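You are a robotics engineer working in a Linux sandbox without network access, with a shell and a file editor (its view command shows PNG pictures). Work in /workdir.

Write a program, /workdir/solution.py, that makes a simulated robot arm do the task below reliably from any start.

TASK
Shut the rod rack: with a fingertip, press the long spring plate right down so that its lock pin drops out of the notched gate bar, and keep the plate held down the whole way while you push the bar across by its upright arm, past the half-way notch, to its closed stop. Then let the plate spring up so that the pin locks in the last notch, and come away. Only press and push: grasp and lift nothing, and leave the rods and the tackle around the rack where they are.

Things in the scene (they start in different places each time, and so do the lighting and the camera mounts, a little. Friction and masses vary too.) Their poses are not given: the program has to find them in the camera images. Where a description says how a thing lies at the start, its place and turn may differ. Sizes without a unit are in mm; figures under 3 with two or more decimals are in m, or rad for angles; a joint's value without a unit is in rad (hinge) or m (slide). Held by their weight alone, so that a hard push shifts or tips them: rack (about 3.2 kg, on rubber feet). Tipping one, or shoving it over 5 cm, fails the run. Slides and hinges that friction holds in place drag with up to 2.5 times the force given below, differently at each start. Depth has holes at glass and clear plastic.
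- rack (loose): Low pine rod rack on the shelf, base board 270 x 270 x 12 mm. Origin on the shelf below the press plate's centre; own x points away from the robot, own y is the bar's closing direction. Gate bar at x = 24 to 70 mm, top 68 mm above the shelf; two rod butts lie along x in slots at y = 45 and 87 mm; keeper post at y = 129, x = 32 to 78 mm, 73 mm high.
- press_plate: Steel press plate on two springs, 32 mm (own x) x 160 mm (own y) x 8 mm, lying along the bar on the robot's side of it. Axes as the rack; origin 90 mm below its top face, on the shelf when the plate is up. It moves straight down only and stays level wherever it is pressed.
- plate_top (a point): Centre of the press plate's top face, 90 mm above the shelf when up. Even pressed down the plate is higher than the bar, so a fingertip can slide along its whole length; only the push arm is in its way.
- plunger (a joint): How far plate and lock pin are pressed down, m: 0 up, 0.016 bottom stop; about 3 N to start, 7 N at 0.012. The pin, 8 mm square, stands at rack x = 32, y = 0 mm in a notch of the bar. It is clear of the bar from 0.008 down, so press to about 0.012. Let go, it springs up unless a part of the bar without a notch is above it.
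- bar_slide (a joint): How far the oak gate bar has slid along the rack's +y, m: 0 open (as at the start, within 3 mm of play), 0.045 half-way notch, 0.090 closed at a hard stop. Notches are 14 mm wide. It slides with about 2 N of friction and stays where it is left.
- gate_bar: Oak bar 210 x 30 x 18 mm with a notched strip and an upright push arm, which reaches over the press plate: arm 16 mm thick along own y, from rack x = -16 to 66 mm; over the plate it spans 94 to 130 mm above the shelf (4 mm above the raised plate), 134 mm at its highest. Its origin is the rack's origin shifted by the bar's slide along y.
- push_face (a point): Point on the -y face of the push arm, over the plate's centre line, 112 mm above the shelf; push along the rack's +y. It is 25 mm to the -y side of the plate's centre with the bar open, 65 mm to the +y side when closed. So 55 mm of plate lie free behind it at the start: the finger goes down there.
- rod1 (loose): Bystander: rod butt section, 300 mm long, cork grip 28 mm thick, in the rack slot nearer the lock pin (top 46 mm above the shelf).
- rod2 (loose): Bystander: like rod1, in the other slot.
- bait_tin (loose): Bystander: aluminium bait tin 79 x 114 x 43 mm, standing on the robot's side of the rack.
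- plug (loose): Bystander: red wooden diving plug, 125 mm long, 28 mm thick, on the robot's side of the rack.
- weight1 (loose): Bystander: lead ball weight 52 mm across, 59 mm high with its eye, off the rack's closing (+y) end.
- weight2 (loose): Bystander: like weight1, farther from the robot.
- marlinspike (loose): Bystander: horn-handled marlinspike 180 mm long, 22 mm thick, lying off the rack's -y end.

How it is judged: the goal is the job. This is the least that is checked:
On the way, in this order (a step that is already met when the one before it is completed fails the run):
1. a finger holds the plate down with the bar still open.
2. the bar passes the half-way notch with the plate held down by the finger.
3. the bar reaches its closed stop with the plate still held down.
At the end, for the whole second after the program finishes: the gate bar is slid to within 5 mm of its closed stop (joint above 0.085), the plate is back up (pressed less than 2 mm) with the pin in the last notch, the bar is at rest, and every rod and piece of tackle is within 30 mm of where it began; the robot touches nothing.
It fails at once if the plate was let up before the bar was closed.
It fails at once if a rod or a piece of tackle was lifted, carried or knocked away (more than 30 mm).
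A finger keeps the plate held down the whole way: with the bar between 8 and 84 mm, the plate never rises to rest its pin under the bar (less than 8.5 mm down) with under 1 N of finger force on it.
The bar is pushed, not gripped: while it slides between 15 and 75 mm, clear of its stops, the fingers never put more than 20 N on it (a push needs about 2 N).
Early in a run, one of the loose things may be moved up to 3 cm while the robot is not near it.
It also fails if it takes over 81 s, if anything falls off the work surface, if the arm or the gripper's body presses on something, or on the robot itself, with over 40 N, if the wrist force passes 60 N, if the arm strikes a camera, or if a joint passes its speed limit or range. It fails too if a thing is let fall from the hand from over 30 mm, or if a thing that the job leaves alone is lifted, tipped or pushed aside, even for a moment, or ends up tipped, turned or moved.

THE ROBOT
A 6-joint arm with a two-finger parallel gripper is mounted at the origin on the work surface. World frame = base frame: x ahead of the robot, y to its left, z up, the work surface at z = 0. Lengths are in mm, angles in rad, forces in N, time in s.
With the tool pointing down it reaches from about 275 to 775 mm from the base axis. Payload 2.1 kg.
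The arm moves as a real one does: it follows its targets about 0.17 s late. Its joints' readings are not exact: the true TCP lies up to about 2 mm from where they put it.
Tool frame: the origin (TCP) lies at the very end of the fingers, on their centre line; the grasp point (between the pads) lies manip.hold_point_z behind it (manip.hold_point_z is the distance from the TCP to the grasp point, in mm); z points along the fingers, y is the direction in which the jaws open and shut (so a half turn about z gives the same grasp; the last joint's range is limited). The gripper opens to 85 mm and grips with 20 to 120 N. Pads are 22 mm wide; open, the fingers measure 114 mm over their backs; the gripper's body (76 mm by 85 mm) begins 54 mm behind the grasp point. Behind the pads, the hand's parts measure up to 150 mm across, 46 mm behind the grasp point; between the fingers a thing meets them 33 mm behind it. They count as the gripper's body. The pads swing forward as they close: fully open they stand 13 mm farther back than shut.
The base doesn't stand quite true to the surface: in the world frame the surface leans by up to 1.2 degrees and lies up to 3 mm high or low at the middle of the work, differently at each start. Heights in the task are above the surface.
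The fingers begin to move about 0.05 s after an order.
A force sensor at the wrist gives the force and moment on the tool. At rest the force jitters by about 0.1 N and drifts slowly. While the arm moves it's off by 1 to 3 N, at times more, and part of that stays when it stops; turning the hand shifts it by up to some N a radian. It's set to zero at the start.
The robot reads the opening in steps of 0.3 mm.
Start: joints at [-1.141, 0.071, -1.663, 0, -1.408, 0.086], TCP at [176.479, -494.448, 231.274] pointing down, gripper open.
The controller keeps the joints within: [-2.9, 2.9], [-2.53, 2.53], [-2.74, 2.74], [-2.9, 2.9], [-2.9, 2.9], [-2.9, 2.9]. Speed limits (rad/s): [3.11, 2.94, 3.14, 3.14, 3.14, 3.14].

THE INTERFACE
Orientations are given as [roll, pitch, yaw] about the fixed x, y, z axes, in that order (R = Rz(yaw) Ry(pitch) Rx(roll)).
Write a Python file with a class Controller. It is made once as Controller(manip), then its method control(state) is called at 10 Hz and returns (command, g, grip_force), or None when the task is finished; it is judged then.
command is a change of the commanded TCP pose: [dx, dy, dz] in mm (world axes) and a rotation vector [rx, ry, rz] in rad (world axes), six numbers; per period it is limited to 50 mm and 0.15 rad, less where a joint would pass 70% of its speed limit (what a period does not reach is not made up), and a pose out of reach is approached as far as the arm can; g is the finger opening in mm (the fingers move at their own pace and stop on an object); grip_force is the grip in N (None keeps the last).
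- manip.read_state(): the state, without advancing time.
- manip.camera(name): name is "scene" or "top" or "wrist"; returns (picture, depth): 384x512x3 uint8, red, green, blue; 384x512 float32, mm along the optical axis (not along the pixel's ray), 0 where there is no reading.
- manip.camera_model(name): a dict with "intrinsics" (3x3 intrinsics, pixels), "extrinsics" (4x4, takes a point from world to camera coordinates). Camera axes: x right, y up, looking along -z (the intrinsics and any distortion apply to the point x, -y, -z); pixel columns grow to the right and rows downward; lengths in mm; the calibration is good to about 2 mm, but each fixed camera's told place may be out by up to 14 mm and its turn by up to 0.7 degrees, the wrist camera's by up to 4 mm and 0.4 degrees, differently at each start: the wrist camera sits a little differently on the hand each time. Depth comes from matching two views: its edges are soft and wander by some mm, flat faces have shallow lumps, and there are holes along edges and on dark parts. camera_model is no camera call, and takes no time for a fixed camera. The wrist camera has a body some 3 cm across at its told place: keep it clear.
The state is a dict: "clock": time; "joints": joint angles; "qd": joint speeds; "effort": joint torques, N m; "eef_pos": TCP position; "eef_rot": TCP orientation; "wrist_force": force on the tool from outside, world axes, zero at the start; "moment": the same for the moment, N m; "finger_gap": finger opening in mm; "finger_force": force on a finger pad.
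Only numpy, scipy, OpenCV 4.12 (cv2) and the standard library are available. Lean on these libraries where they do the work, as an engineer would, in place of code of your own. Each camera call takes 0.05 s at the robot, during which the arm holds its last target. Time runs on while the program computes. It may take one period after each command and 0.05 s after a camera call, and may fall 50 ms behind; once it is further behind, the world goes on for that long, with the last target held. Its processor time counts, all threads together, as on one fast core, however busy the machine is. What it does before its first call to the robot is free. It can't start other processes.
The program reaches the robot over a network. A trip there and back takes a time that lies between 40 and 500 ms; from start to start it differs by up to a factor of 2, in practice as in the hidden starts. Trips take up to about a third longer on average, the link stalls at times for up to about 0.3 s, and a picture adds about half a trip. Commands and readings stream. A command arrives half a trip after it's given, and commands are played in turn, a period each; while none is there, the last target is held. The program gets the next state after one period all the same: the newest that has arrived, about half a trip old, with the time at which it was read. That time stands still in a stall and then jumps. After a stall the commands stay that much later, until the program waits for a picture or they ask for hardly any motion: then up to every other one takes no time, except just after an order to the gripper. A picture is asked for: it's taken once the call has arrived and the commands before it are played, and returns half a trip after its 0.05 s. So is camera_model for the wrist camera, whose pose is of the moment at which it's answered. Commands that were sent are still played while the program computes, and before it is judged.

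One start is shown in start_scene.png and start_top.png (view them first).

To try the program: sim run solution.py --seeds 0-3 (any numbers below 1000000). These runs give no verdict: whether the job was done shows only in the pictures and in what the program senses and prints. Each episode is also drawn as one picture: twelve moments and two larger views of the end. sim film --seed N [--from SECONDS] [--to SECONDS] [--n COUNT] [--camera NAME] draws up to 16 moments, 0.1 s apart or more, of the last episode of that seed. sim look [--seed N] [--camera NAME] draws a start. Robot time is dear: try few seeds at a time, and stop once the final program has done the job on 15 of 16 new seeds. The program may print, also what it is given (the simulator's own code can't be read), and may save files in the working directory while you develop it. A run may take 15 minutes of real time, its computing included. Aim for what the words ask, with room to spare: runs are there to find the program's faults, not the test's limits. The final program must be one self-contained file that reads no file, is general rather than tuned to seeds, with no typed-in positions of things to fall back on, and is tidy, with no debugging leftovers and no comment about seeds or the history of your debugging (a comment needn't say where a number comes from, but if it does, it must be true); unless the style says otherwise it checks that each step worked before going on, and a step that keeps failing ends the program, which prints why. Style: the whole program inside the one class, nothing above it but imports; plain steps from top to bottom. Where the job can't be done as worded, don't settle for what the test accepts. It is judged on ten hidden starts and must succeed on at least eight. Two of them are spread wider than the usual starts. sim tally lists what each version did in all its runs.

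View /workdir/start_scene.png

View /workdir/start_top.png

```bash
cd /workdir; ls -la; sim --help; sim run --help; sim look --help; sim film --help; python3 -c "import cv2,scipy,numpy;print(cv2.__version__,scipy.__version__,numpy.__version__)"; nproc
```

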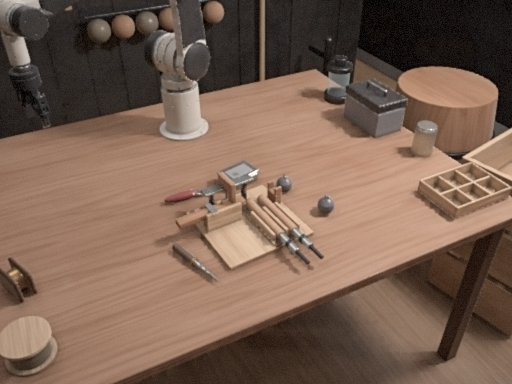

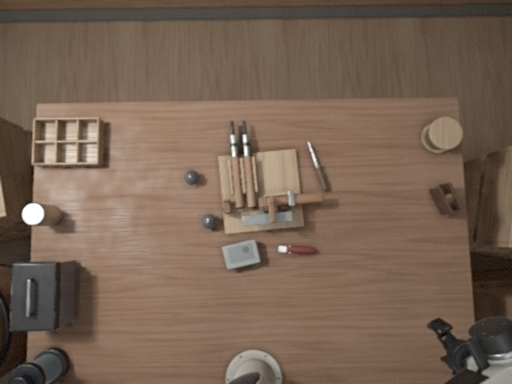

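```text
total 532
drwxr-xr-x  3 agent agent   4096 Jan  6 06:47 .
drwxr-xr-x 23 root  root    4096 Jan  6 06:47 ..
drwxr-xr-x  2 agent agent   4096 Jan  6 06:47 pics
-rw-r--r--  1 agent agent 287232 Jan  1  1970 start_scene.png
-rw-r--r--  1 agent agent 238781 Jan  1  1970 start_top.png
usage: sim [-h] {run,look,film,tally} ...

positional arguments:
  {run,look,film,tally}

options:
  -h, --help            show this help message and exit
usage: sim run [-h] [--seeds SEEDS] [--film] program

positional arguments:
  program

options:
  -h, --help     show this help message and exit
  --seeds SEEDS
  --film
usage: sim look [-h] [--seed SEED] [--camera CAMERA]

options:
  -h, --help       show this help message and exit
  --seed SEED
  --camera CAMERA
usage: sim film [-h] [--seed SEED] [--from START] [--to STOP] [--n N]
                [--camera CAMERA]

options:
  -h, --help       show this help message and exit
  --seed SEED
  --from START
  --to STOP
  --n N
  --camera CAMERA
4.12.0 1.16.1 2.3.5
4
```

```bash
cd /workdir; mkdir -p d; cat > probe.py <<'E'
import numpy as np, pickle, time
class Controller:
    def __init__(s, m):
        s.m=m; s.k=0
        print([a for a in dir(m) if not a.startswith('_')], m.hold_point_z)
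    def control(s, st):
        print(st)
        o={}
        for c in ('top','scene','wrist'):
            o[c]=(s.m.camera(c), s.m.camera_model(c)); print(c,o[c][1], s.m.read_state()['clock'])
        o['st']=st
        pickle.dump(o,open('d/p0_%d.pk'%(time.time()*10),'wb'))
        return None
E
sim run probe.py --seeds 0-0; ls d pics
```

```text
seed 0: ran (4.59 s, 0.07 s of it while the program computed)
  peaks (forces smoothed over 0.04 s; joint_speed as a share of its limit): {'wrist_N': 0.02, 'joint_speed': 0.0}
  printed:
    ['Unreachable', 'camera', 'camera_model', 'hold_point_z', 'read_state'] 18.700000000000003
    {'clock': 0.0, 'joints': array([-1.14150286e+00,  7.06296243e-02, -1.66332291e+00,  7.31435454e-05,
           -1.40771213e+00,  8.64848319e-02]), 'qd': array([ 5.91529563e-04, -4.13673709e-04, -7.58975252e-04,  2.66528348e-05,
           -3.54371564e-04,  2.23378851e-06]), 'effort': array([-1.04350166e-01, -2.73877263e+01,  2.40550601e+01, -8.55487406e-01,
            2.24208479e-02,  2.26119840e-02]), 'eef_pos': array([ 176.49193375, -494.42491733,  231.24325129]), 'eef_rot': array([-3.14152697e+00,  7.79693292e-05, -1.22799956e+00]), 'wrist_force': array([0., 0., 0.]), 'moment': array([-4.39764178e-05, -6.18762248e-04,  3.74295719e-04]), 'finger_force': 0.0, 'finger_gap': 85.425}
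    top {'intrinsics': array([[359.16575962,   0.        , 256.76518638],
           [  0.        , 359.16575962, 201.57654279],
           [  0.        ,   0.        ,   1.        ]]), 'extrinsics': array([[ 5.37103581e-03, -9.99911135e-01, -1.22013981e-02,
            -3.13721531e+01],
           [ 9.95036480e-01,  4.13161953e-03,  9.94250154e-02,
            -5.97239026e+02],
           [-9.93657685e-02, -1.26748515e-02,  9.94970247e-01,
            -1.19414719e+03],
           [ 0.00000000e+00,  0.00000000e+00,  0.00000000e+00,
             1.00000000e+00]])} 0.65
    scene {'intrinsics': array([[501.9712192 ,   0.        , 251.2296947 ],
           [  0.        , 501.9712192 , 195.74971775],
           [  0.        ,   0.        ,   1.        ]]), 'extrinsics': array([[ 4.42841888e-01,  8.96407674e-01,  1.85565099e-02,
            -2.29646732e+02],
           [-5.37895423e-01,  2.49058068e-01,  8.05381023e-01,
             2.36181268e+02],
           [ 7.17328081e-01, -3.66637914e-01,  5.92466931e-01,
            -1.93290040e+03],
           [ 0.00000000e+00,  0.00000000e+00,  0.00000000e+00,
             1.00000000e+00]])} 1.5417
    wrist {'intrinsics': array([[273.64363377,   0.        , 253.3958517 ],
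           [  0.        , 273.64363377, 192.45344183],
           [  0.        ,   0.        ,   1.        ]]), 'extrinsics': array([[-9.42162090e-01, -3.35157534e-01, -1.55648066e-04,
             1.47346632e+01],
           [ 3.18028337e-01, -8.93863406e-01, -3.16016119e-01,
            -4.56507958e+02],
           [ 1.05776055e-01, -2.97787908e-01,  9.48753808e-01,
            -5.45729942e+02],
           [ 0.00000000e+00,  0.00000000e+00,  0.00000000e+00,
             1.00000000e+00]])} 2.975
1 run
d:
p0_17992180988.pk

pics:
```

```bash
cd /workdir; for s in 1 2 3 4 5 6; do sim look --seed $s --camera top; done; ls pics; cat > v.py <<'E'
import pickle,glob,numpy as np,cv2
from scipy.spatial.transform import Rotation as R
def cloud(im,m):
    d=im[1];K=m['intrinsics'];T=np.linalg.inv(m['extrinsics'])
    v,u=np.indices(d.shape)
    p=np.stack([(u-K[0,2])/K[0,0]*d,-(v-K[1,2])/K[1,1]*d,-d],-1)
    return p@T[:3,:3].T+T[:3,3]
if __name__=='__main__':
    o=pickle.load(open(glob.glob('d/p0*')[0],'rb'))
    st=o['st'];T=np.linalg.inv(o['wrist'][1]['extrinsics']);Rt=R.from_euler('xyz',st['eef_rot']).as_matrix()
    print(Rt.T@(T[:3,3]-st['eef_pos']),Rt.T@T[:3,:3])
    rows=[]
    for c in('top','scene','wrist'):
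        P=cloud(*o[c]);h=cv2.applyColorMap(np.clip((P[...,2]+20)*1.6,0,255).astype('u1'),cv2.COLORMAP_TURBO);h[o[c][0][1]==0]=0
        print(np.linalg.inv(o[c][1]['extrinsics'])[:3,3])
        rows.append(np.vstack([o[c][0][0][...,::-1],h]))
    cv2.imwrite('d/a.png',np.hstack(rows))
E
python3 v.py
```

View /workdir/d/a.png

```text
picture: /workdir/pics/look_1.png
picture: /workdir/pics/look_2.png
picture: /workdir/pics/look_3.png
picture: /workdir/pics/look_4.png
picture: /workdir/pics/look_5.png
picture: /workdir/pics/look_6.png
look_1.png
look_2.png
look_3.png
look_4.png
look_5.png
look_6.png
[  80.59542026  -14.02953959 -142.26389295] [[-1.02431728e-03  9.48778009e-01  3.15941831e-01]
 [ 9.99999471e-01  9.43401178e-04  4.09057722e-04]
 [ 9.00450746e-05  3.15942083e-01 -9.48778474e-01]]
[ 475.78576563  -44.03743917 1247.13864462]
[1615.26174781 -561.64032701  959.22509506]
[ 216.79006827 -565.62910299  373.50178102]
```

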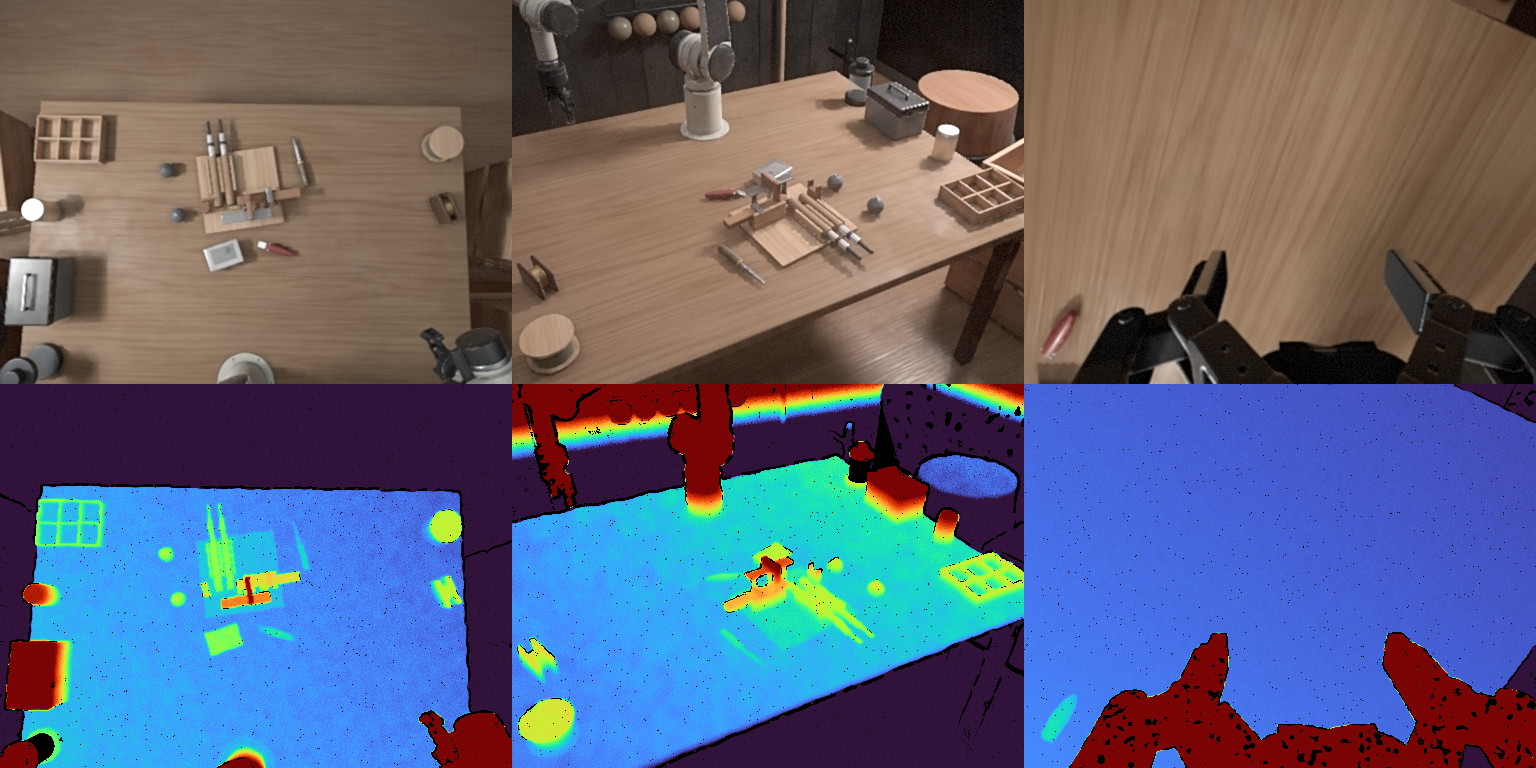

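```bash
cd /workdir; python3 -c "
import cv2,numpy as np
I=[cv2.resize(cv2.imread(f'pics/look_{i}.png'),(512,384)) for i in range(1,7)]
cv2.imwrite('d/a.png',np.vstack([np.hstack(I[:3]),np.hstack(I[3:])]))"
```

View /workdir/d/a.png

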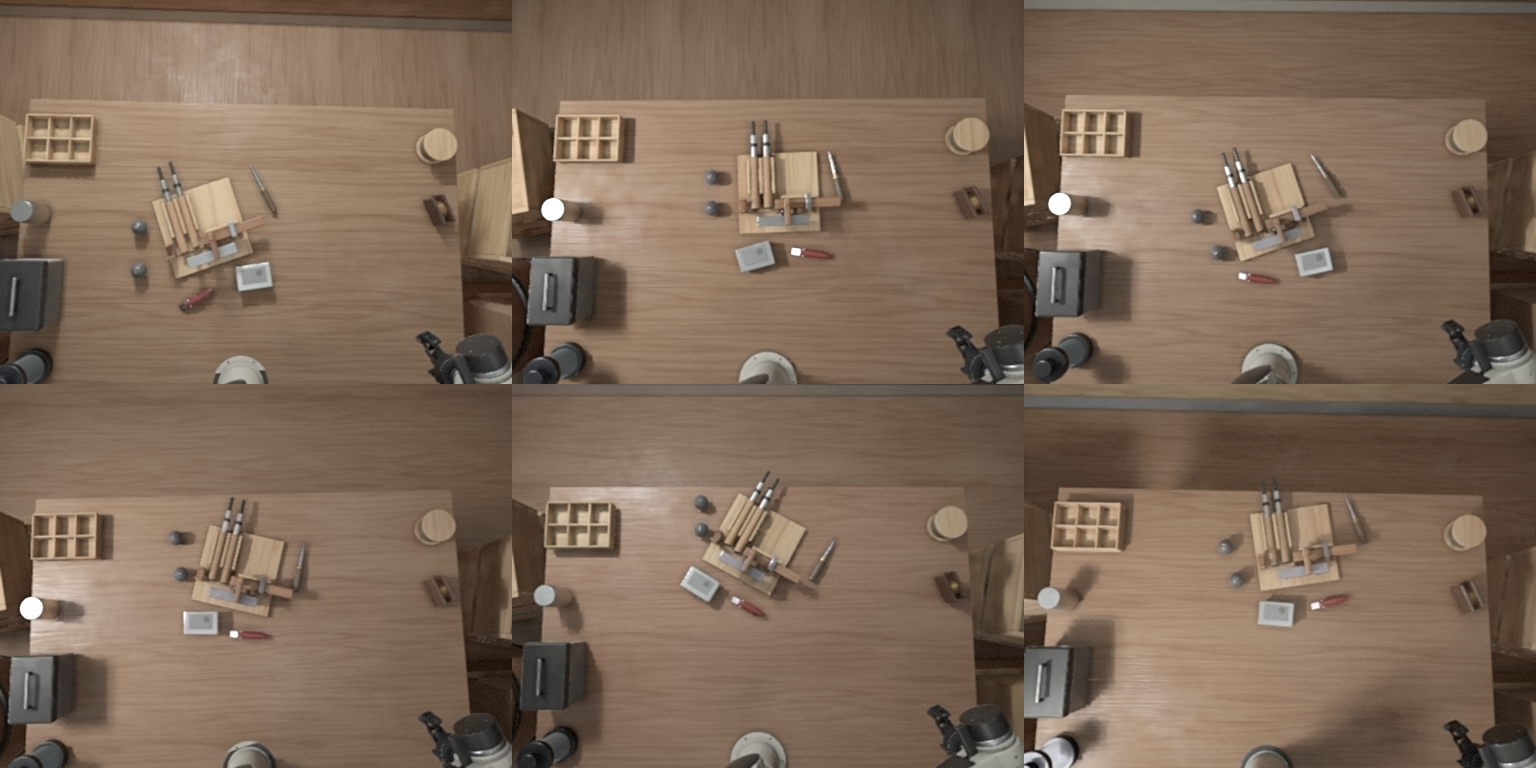

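```bash
cd /workdir; cat > probe.py <<'E'
import numpy as np, pickle, time, cv2
from scipy.spatial.transform import Rotation as Rot
class Controller:
    PARTS=[(-30,130,-110,110,12),(20,230,31,59,44),(20,230,73,101,44),(24,70,-170,30,68),(-16,16,-80,80,90),(-16,66,-25,-9,132)]
    def __init__(s, m):
        s.m=m; s.g=s.run(); s.log=[]; s.o={}
    def control(s, st):
        s.st=st; s.log.append((st,getattr(s,'p',None)))
        c=next(s.g,None)
        if c is None:
            s.o['log']=s.log;pickle.dump(s.o,open('d/p1_%d.pk'%(time.time()*10),'wb'));return None
        return c,0,40
    def cloud(s,name):
        im=s.m.camera(name);m=s.m.camera_model(name);s.o[name+str(len(s.o))]=(im,m)
        d=im[1];K=m['intrinsics'];T=np.linalg.inv(m['extrinsics'])
        v,u=np.nonzero(d>0);d=d[v,u]
        p=np.stack([(u-K[0,2])/K[0,0]*d,-(v-K[1,2])/K[1,1]*d,-d],-1)
        return p@T[:3,:3].T+T[:3,3]
    def move(s,p,R=None,v=200):
        R=s.R if R is None else R
        dp=p-s.p;dr=(R*s.R.inv()).as_rotvec()
        n=int(max(np.linalg.norm(dp)/v,np.linalg.norm(dr)/.7)*15)+2
        for w in np.diff((1-np.cos(np.linspace(0,np.pi,n+1)))/2):
            s.p=s.p+dp*w; yield np.r_[dp,dr]*w
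        s.R=R
    def wait(s,n):
        for _ in range(n): yield np.zeros(6)
    def run(s):
        s.p=s.st['eef_pos'].copy();s.R=Rot.from_euler('xyz',s.st['eef_rot'])
        P=s.cloud('top');P=P[(P[:,0]>200)&(P[:,0]<900)&(abs(P[:,1])<450)&(P[:,2]>-50)]
        A=np.c_[P[:,:2],np.ones(len(P))];k=abs(P[:,2])<35
        for t in(15,8,5,4):
            c=np.linalg.lstsq(A[k],P[k,2],rcond=None)[0];h=P[:,2]-A@c;k=abs(h)<t
        H=np.zeros((176,226),'f4');np.maximum.at(H,(((P[:,0]-200)/4).astype(int),((P[:,1]+450)/4).astype(int)),h)
        best=(9e9,)
        gx,gy=np.mgrid[-30:31,-30:31]*4.
        for a in np.radians(np.arange(-90,90,4)):
            x=gx*np.cos(a)+gy*np.sin(a);y=-gx*np.sin(a)+gy*np.cos(a);T=np.zeros_like(x,'f4')
            for x0,x1,y0,y1,z in s.PARTS:T[(x>x0)&(x<x1)&(y>y0)&(y<y1)]=z
            r=cv2.matchTemplate(H,T,cv2.TM_CCOEFF_NORMED);_,m,_,l=cv2.minMaxLoc(r)
            best=min(best,(-m,a,202+(l[1]+30)*4,-448+(l[0]+30)*4))
        print(best,c);s.o['best']=best
        _,a,x,y=best;Rr=Rot.from_euler('z',a);o=np.array([x,y,0.])
        Rt=Rr*Rot.from_euler('xyz',[np.pi,0,-np.pi/2])
        yield from s.move(o+Rr.apply([0,45,200]),Rt,300)
        yield from s.wait(6)
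        s.cloud('wrist')
        yield from s.move(o+Rr.apply([0,70,170]))
        yield from s.wait(6)
        s.cloud('wrist')
        yield from s.move(o+Rr.apply([0,-52,170]))
        yield from s.wait(6)
        s.cloud('wrist')
        yield from s.wait(1)
E
sim run probe.py --seeds 4-5; cat > v2.py <<'E'
from v import *
rows=[]
for f in sorted(glob.glob('d/p1*')):
    o=pickle.load(open(f,'rb'));r=[]
    for c in o:
      if c[:5]=='wrist':
        P=cloud(*o[c]);h=cv2.applyColorMap(np.clip((P[...,2]+20)*1.6,0,255).astype('u1'),cv2.COLORMAP_TURBO);h[o[c][0][1]==0]=0
        r.append(np.vstack([o[c][0][0][...,::-1],h]))
    rows.append(np.hstack(r))
cv2.imwrite('d/a.png',np.vstack(rows))
E
python3 v2.py
```

View /workdir/d/a.png

```text
seed 4: ran (14.44 s, 0.23 s of it while the program computed)
  peaks (forces smoothed over 0.04 s; joint_speed as a share of its limit): {'wrist_N': 0.84, 'joint_speed': 0.29}
  printed:
    (-0.7731611728668213, np.float64(-0.24434609527920614), 566, 48) [-1.64130268e-02 -1.58560220e-03 -2.46000694e+00]
seed 5: ran (12.28 s, 0.28 s of it while the program computed)
  peaks (forces smoothed over 0.04 s; joint_speed as a share of its limit): {'wrist_N': 0.64, 'joint_speed': 0.29}
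  printed:
    (-0.784985363483429, np.float64(-0.4537856055185257), 646, 48) [-1.51265188e-03  1.73201400e-02 -6.56546111e+00]
seed 4 drawn, picture: /workdir/pics/film_3_4.png
seed 5 drawn, picture: /workdir/pics/film_3_5.png
2 run
```

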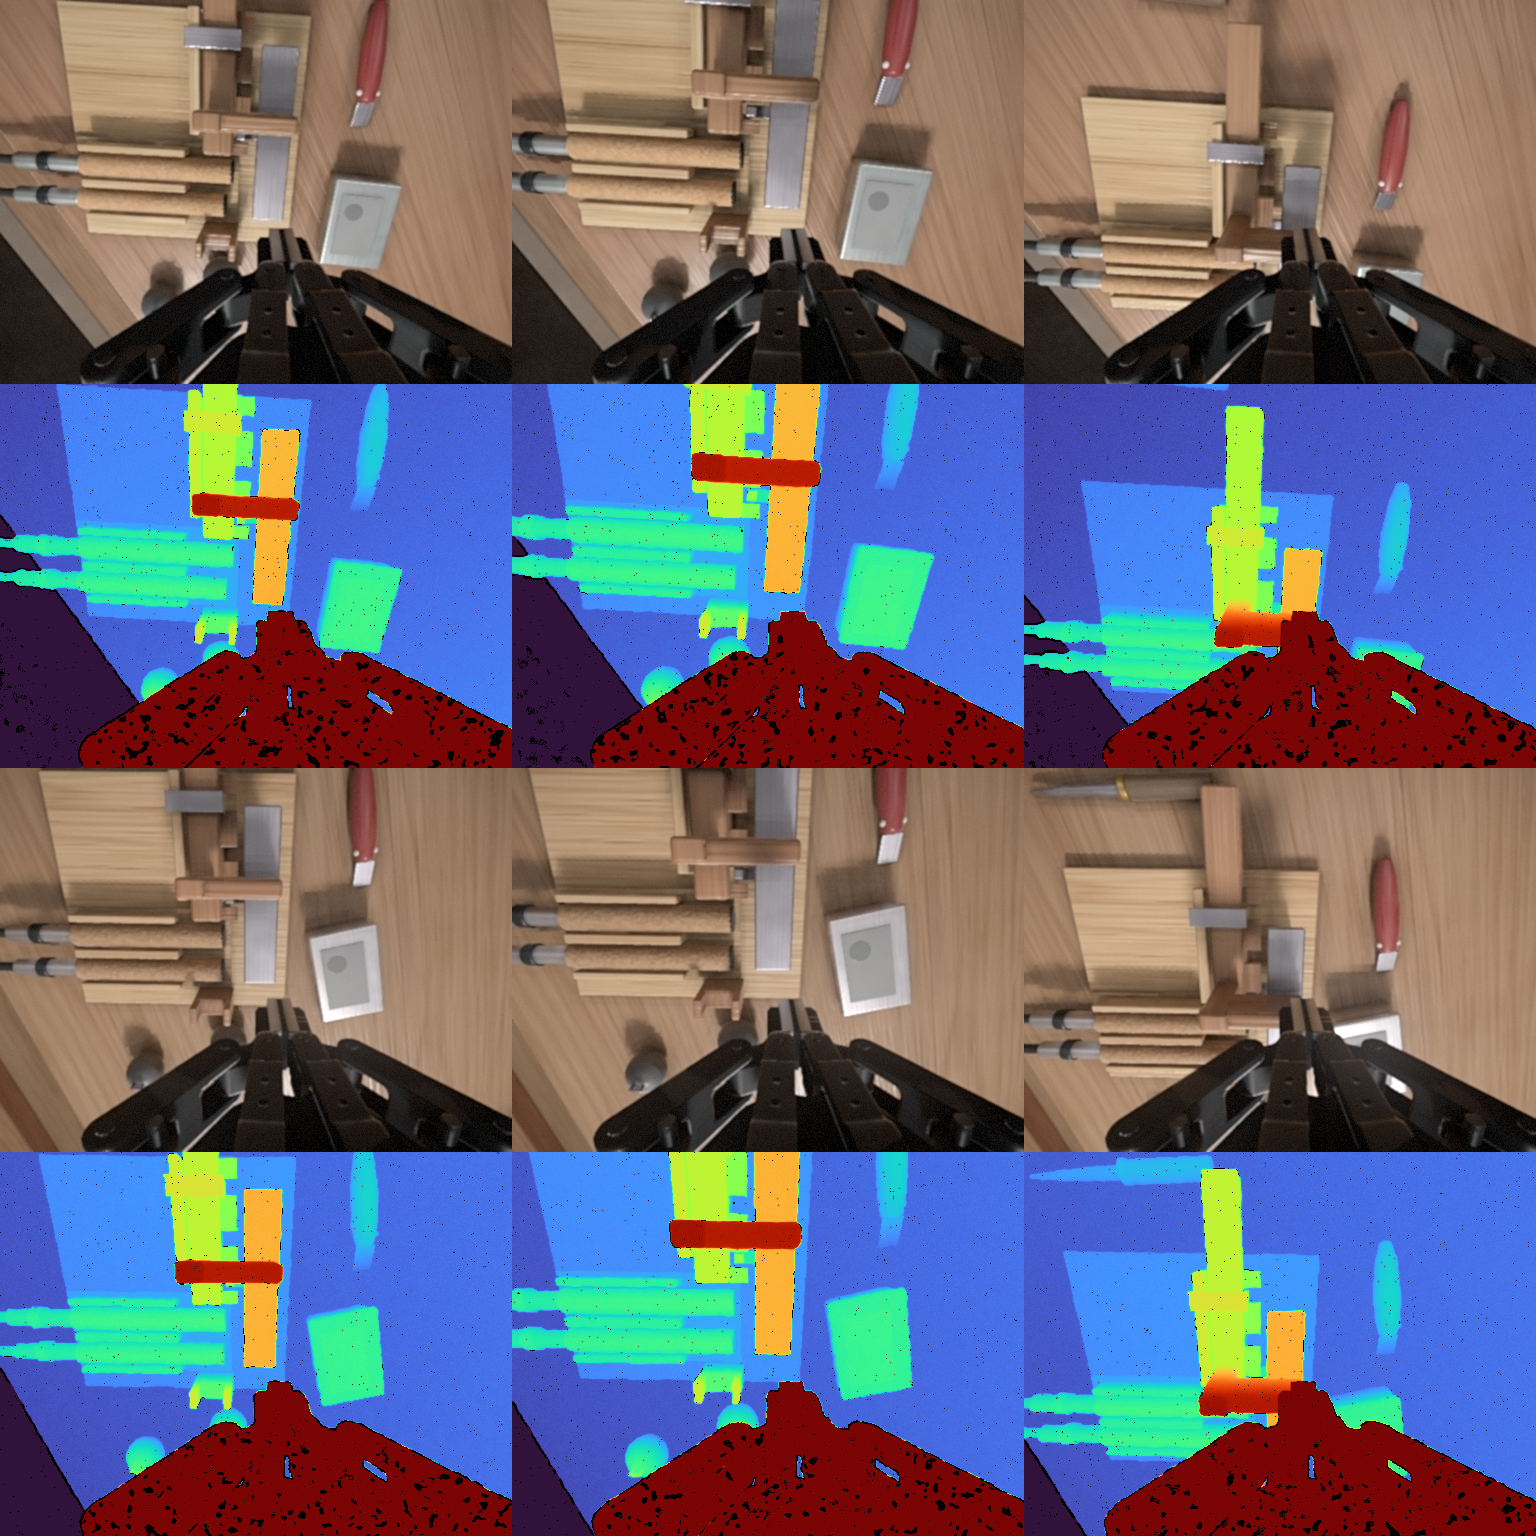

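```bash
cd /workdir; cat > v3.py <<'E'
from v import *
rows=[]
for f in sorted(glob.glob('d/p1*')):
    o=pickle.load(open(f,'rb'));r=[];_,a,x,y=o['best']
    for c in o:
      if c[:5]=='wrist':
        d=o[c][0][1]
        P=cloud(*o[c]); 
        k=np.ones((3,3),'u1'); dd=np.where(d>0,d,cv2.medianBlur(d,3))
        flat=(cv2.morphologyEx(dd,cv2.MORPH_GRADIENT,k)<8)&(d>0)
        P=P[flat]
        A=np.c_[P[:,:2],np.ones(len(P))];k=abs(P[:,2])<35
        for t in(15,8,5,4,3):
            cc=np.linalg.lstsq(A[k],P[k,2],rcond=None)[0];h=P[:,2]-A@cc;k=abs(h)<t
        Q=R.from_euler('z',-a).apply(P-[x,y,0])
        k=(abs(h-90)<5)&(abs(Q[:,0])<40)&(abs(Q[:,1])<110)
        print(cc,k.sum(),cv2.minAreaRect(Q[k,:2].astype('f4')),np.median(h[k]),h[k].std(),np.linalg.lstsq(A[k],P[k,2],rcond=None)[0])
        k=(abs(h-131)<6)&(abs(Q[:,0])<90)&(abs(Q[:,1])<110)
        print('   arm',cv2.minAreaRect(Q[k,:2].astype('f4')),np.median(h[k]))
        H=np.zeros((500,500),'f4');ij=(Q[:,:2]*1.5+[150,250]).astype(int);k=((ij>=0)&(ij<500)).all(1)&(h<145)
        np.maximum.at(H,tuple(ij[k].T),h[k]+20)
        r.append(cv2.applyColorMap((H*1.6).clip(0,255).astype('u1'),cv2.COLORMAP_TURBO))
    rows.append(np.hstack(r))
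    L=o['log']
    print(np.round([np.r_[s['clock'],s['eef_pos']-p,s['wrist_force'],s['finger_gap']] for s,p in L[1::4]],1))
cv2.imwrite('d/a.png',np.vstack(rows))
E
python3 v3.py
```

View /workdir/d/a.png

```text
[-0.00360388  0.01791071 -1.17841872] 4582 ((-4.705564975738525, -1.7490692138671875), (156.3199005126953, 30.9290828704834), 86.6867904663086) 90.22532103790354 0.7561726013746426 [-1.24812236e-03  1.69525628e-02  8.75641665e+01]
   arm ((20.352977752685547, -19.779525756835938), (15.42451000213623, 78.98021697998047), 87.02020263671875) 130.40356622017876
[ 2.06990252e-02  7.00638379e-03 -1.10680941e+01] 4072 ((-4.42399787902832, -1.3320083618164062), (156.39169311523438, 30.17474937438965), 86.52989196777344) 85.56626677807097 0.4922039794441381 [9.40473979e-03 1.12982655e-02 8.15959169e+01]
   arm ((20.120220184326172, -19.78509521484375), (14.482417106628418, 78.66095733642578), 86.40702056884766) 126.61672554729611
[-0.00311782  0.0181559  -1.29293769] 1959 ((-6.291616439819336, -51.784912109375), (57.54499816894531, 30.346696853637695), 85.76119232177734) 90.22097004048864 0.6863206859855364 [-4.47517548e-03  1.95746765e-02  8.97677296e+01]
   arm ((37.178741455078125, -22.01882553100586), (16.140825271606445, 47.91180419921875), 87.10920715332031) 130.479056559965
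[[ 9.000e-01 -8.000e-01 -9.000e-01  1.000e-01  3.000e-01 -1.000e-01
  -2.000e-01  8.540e+01]
 [ 1.200e+00 -1.830e+01 -2.200e+01  1.500e+00 -6.000e-01 -4.000e-01
   4.000e-01  6.730e+01]
 [ 1.600e+00 -4.410e+01 -5.280e+01  3.100e+00  5.000e-01  6.000e-01
  -7.000e-01  7.000e+00]
 [ 2.100e+00 -6.400e+01 -7.690e+01  4.600e+00  1.500e+00 -5.000e-01
   1.100e+00  0.000e+00]
 [ 2.400e+00 -8.510e+01 -1.022e+02  6.000e+00 -5.000e-01 -2.000e+00
   4.000e-01  0.000e+00]
 [ 2.900e+00 -9.040e+01 -1.089e+02  6.600e+00 -1.200e+00 -1.000e-01
  -8.000e-01  0.000e+00]
 [ 3.300e+00 -8.830e+01 -1.054e+02  6.500e+00 -1.200e+00  0.000e+00
   2.700e+00  0.000e+00]
 [ 3.600e+00 -8.310e+01 -9.880e+01  6.200e+00  0.000e+00  1.900e+00
  -2.100e+00  0.000e+00]
 [ 4.000e+00 -6.640e+01 -7.850e+01  4.800e+00  1.900e+00 -1.200e+00
   1.400e+00  0.000e+00]
 [ 4.400e+00 -4.620e+01 -5.430e+01  3.600e+00  1.800e+00  7.000e-01
   4.000e-01  0.000e+00]
 [ 4.900e+00 -1.330e+01 -1.470e+01  1.300e+00 -6.000e-01  1.200e+00
   6.000e-01  0.000e+00]
 [ 5.300e+00 -5.000e-01 -7.000e-01  3.000e-01  5.000e-01 -1.000e-01
   3.000e-01  0.000e+00]
 [ 6.500e+00 -9.300e+00 -1.940e+01  2.580e+01  9.000e-01 -4.000e-01
  -0.000e+00  0.000e+00]
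 [ 6.900e+00 -4.100e+00 -8.500e+00  1.110e+01  7.000e-01  1.000e-01
  -1.500e+00  0.000e+00]
 [ 8.100e+00  1.200e+00  1.900e+00  3.000e-01  4.000e-01 -7.000e-01
  -3.000e-01  0.000e+00]
 [ 8.500e+00  2.270e+01  4.620e+01  5.000e-01  4.000e-01  0.000e+00
  -1.000e-01  0.000e+00]
 [ 8.900e+00  3.350e+01  6.810e+01  3.000e-01  1.000e+00  6.000e-01
   1.000e-01  0.000e+00]
 [ 9.300e+00  1.220e+01  2.380e+01  1.000e+00 -5.000e-01 -6.000e-01
   1.000e-01  0.000e+00]
 [ 9.700e+00  3.000e-01  5.000e-01  0.000e+00  1.200e+00  1.000e-01
   0.000e+00  0.000e+00]]
[-1.24349801e-02 -1.45537915e-03  5.62675866e+00] 4724 ((7.202237129211426, -6.294105529785156), (160.70436096191406, 30.78645133972168), 88.84766387939453) 90.23806434902473 0.7631854669653567 [-1.17395975e-02 -1.88581125e-03  9.54521176e+01]
   arm ((32.61777114868164, -22.35578155517578), (14.014660835266113, 77.93052673339844), 89.05255126953125) 130.3086061674965
[-1.25432153e-02 -1.86817995e-03  5.65091689e+00] 6348 ((6.782045364379883, -3.5544891357421875), (149.70919799804688, 31.28997802734375), 89.21154022216797) 90.17650066987275 0.7363251700869519 [-1.05345737e-02 -2.03226864e-03  9.46789908e+01]
   arm ((33.364871978759766, -22.42936134338379), (15.11624526977539, 82.33172607421875), 89.39564514160156) 130.24488402631147
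[-1.18164376e-02 -1.04876179e-03  5.75205322e+00] 2256 ((7.804417610168457, -32.609737396240234), (108.11673736572266, 29.69736099243164), 89.3061752319336) 90.23136103189486 0.6617166495194863 [-1.03061945e-02  6.82045364e-04  9.51541720e+01]
   arm ((43.6280632019043, -22.821975708007812), (17.640029907226562, 56.770748138427734), 88.82376098632812) 130.26311161369324
[[ 1.000e+00 -7.000e-01 -1.100e+00  1.000e-01  2.000e-01  2.000e-01
  -1.000e-01  8.540e+01]
 [ 1.400e+00 -1.780e+01 -2.600e+01  1.400e+00 -0.000e+00  1.000e-01
  -2.000e-01  8.540e+01]
 [ 1.700e+00 -5.410e+01 -7.900e+01  4.400e+00 -4.000e-01 -6.000e-01
  -2.000e-01  5.290e+01]
 [ 2.200e+00 -8.280e+01 -1.217e+02  6.800e+00 -3.000e-01 -2.000e-01
   1.400e+00  0.000e+00]
 [ 2.600e+00 -1.077e+02 -1.585e+02  9.000e+00 -5.000e-01 -6.000e-01
  -4.000e-01  0.000e+00]
 [ 3.000e+00 -1.216e+02 -1.790e+02  1.040e+01  1.000e-01  2.100e+00
  -5.000e-01  0.000e+00]
 [ 3.300e+00 -1.347e+02 -1.986e+02  1.130e+01  1.700e+00 -1.000e+00
   5.000e-01  0.000e+00]
 [ 3.700e+00 -1.187e+02 -1.741e+02  1.010e+01  7.000e-01 -1.000e-01
   2.000e-01  0.000e+00]
 [ 4.100e+00 -9.630e+01 -1.405e+02  8.300e+00  7.000e-01  5.000e-01
  -2.100e+00  0.000e+00]
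 [ 4.600e+00 -4.880e+01 -6.990e+01  4.200e+00  2.000e-01  1.700e+00
  -1.800e+00  0.000e+00]
 [ 4.900e+00 -1.570e+01 -2.210e+01  1.700e+00 -4.000e-01  8.000e-01
   1.000e-01  0.000e+00]
 [ 7.000e+00 -3.000e+00 -1.230e+01  1.520e+01  1.000e-01  4.000e-01
  -2.000e-01  0.000e+00]
 [ 7.400e+00 -6.000e+00 -2.440e+01  3.020e+01  3.000e-01  6.000e-01
   1.000e-01  0.000e+00]
 [ 7.800e+00 -1.900e+00 -8.400e+00  1.070e+01  8.000e-01  6.000e-01
  -5.000e-01  0.000e+00]
 [ 9.800e+00  8.700e+00  3.440e+01  3.000e-01  4.000e-01  5.000e-01
  -3.000e-01  0.000e+00]
 [ 1.010e+01  2.430e+01  9.770e+01  0.000e+00  4.000e-01  9.000e-01
   3.000e-01  0.000e+00]
 [ 1.040e+01  2.440e+01  9.820e+01 -2.000e-01  1.000e-01  1.500e+00
  -3.000e-01  0.000e+00]
 [ 1.090e+01  7.100e+00  2.690e+01  5.000e-01 -5.000e-01  2.000e-01
   0.000e+00  0.000e+00]]
```

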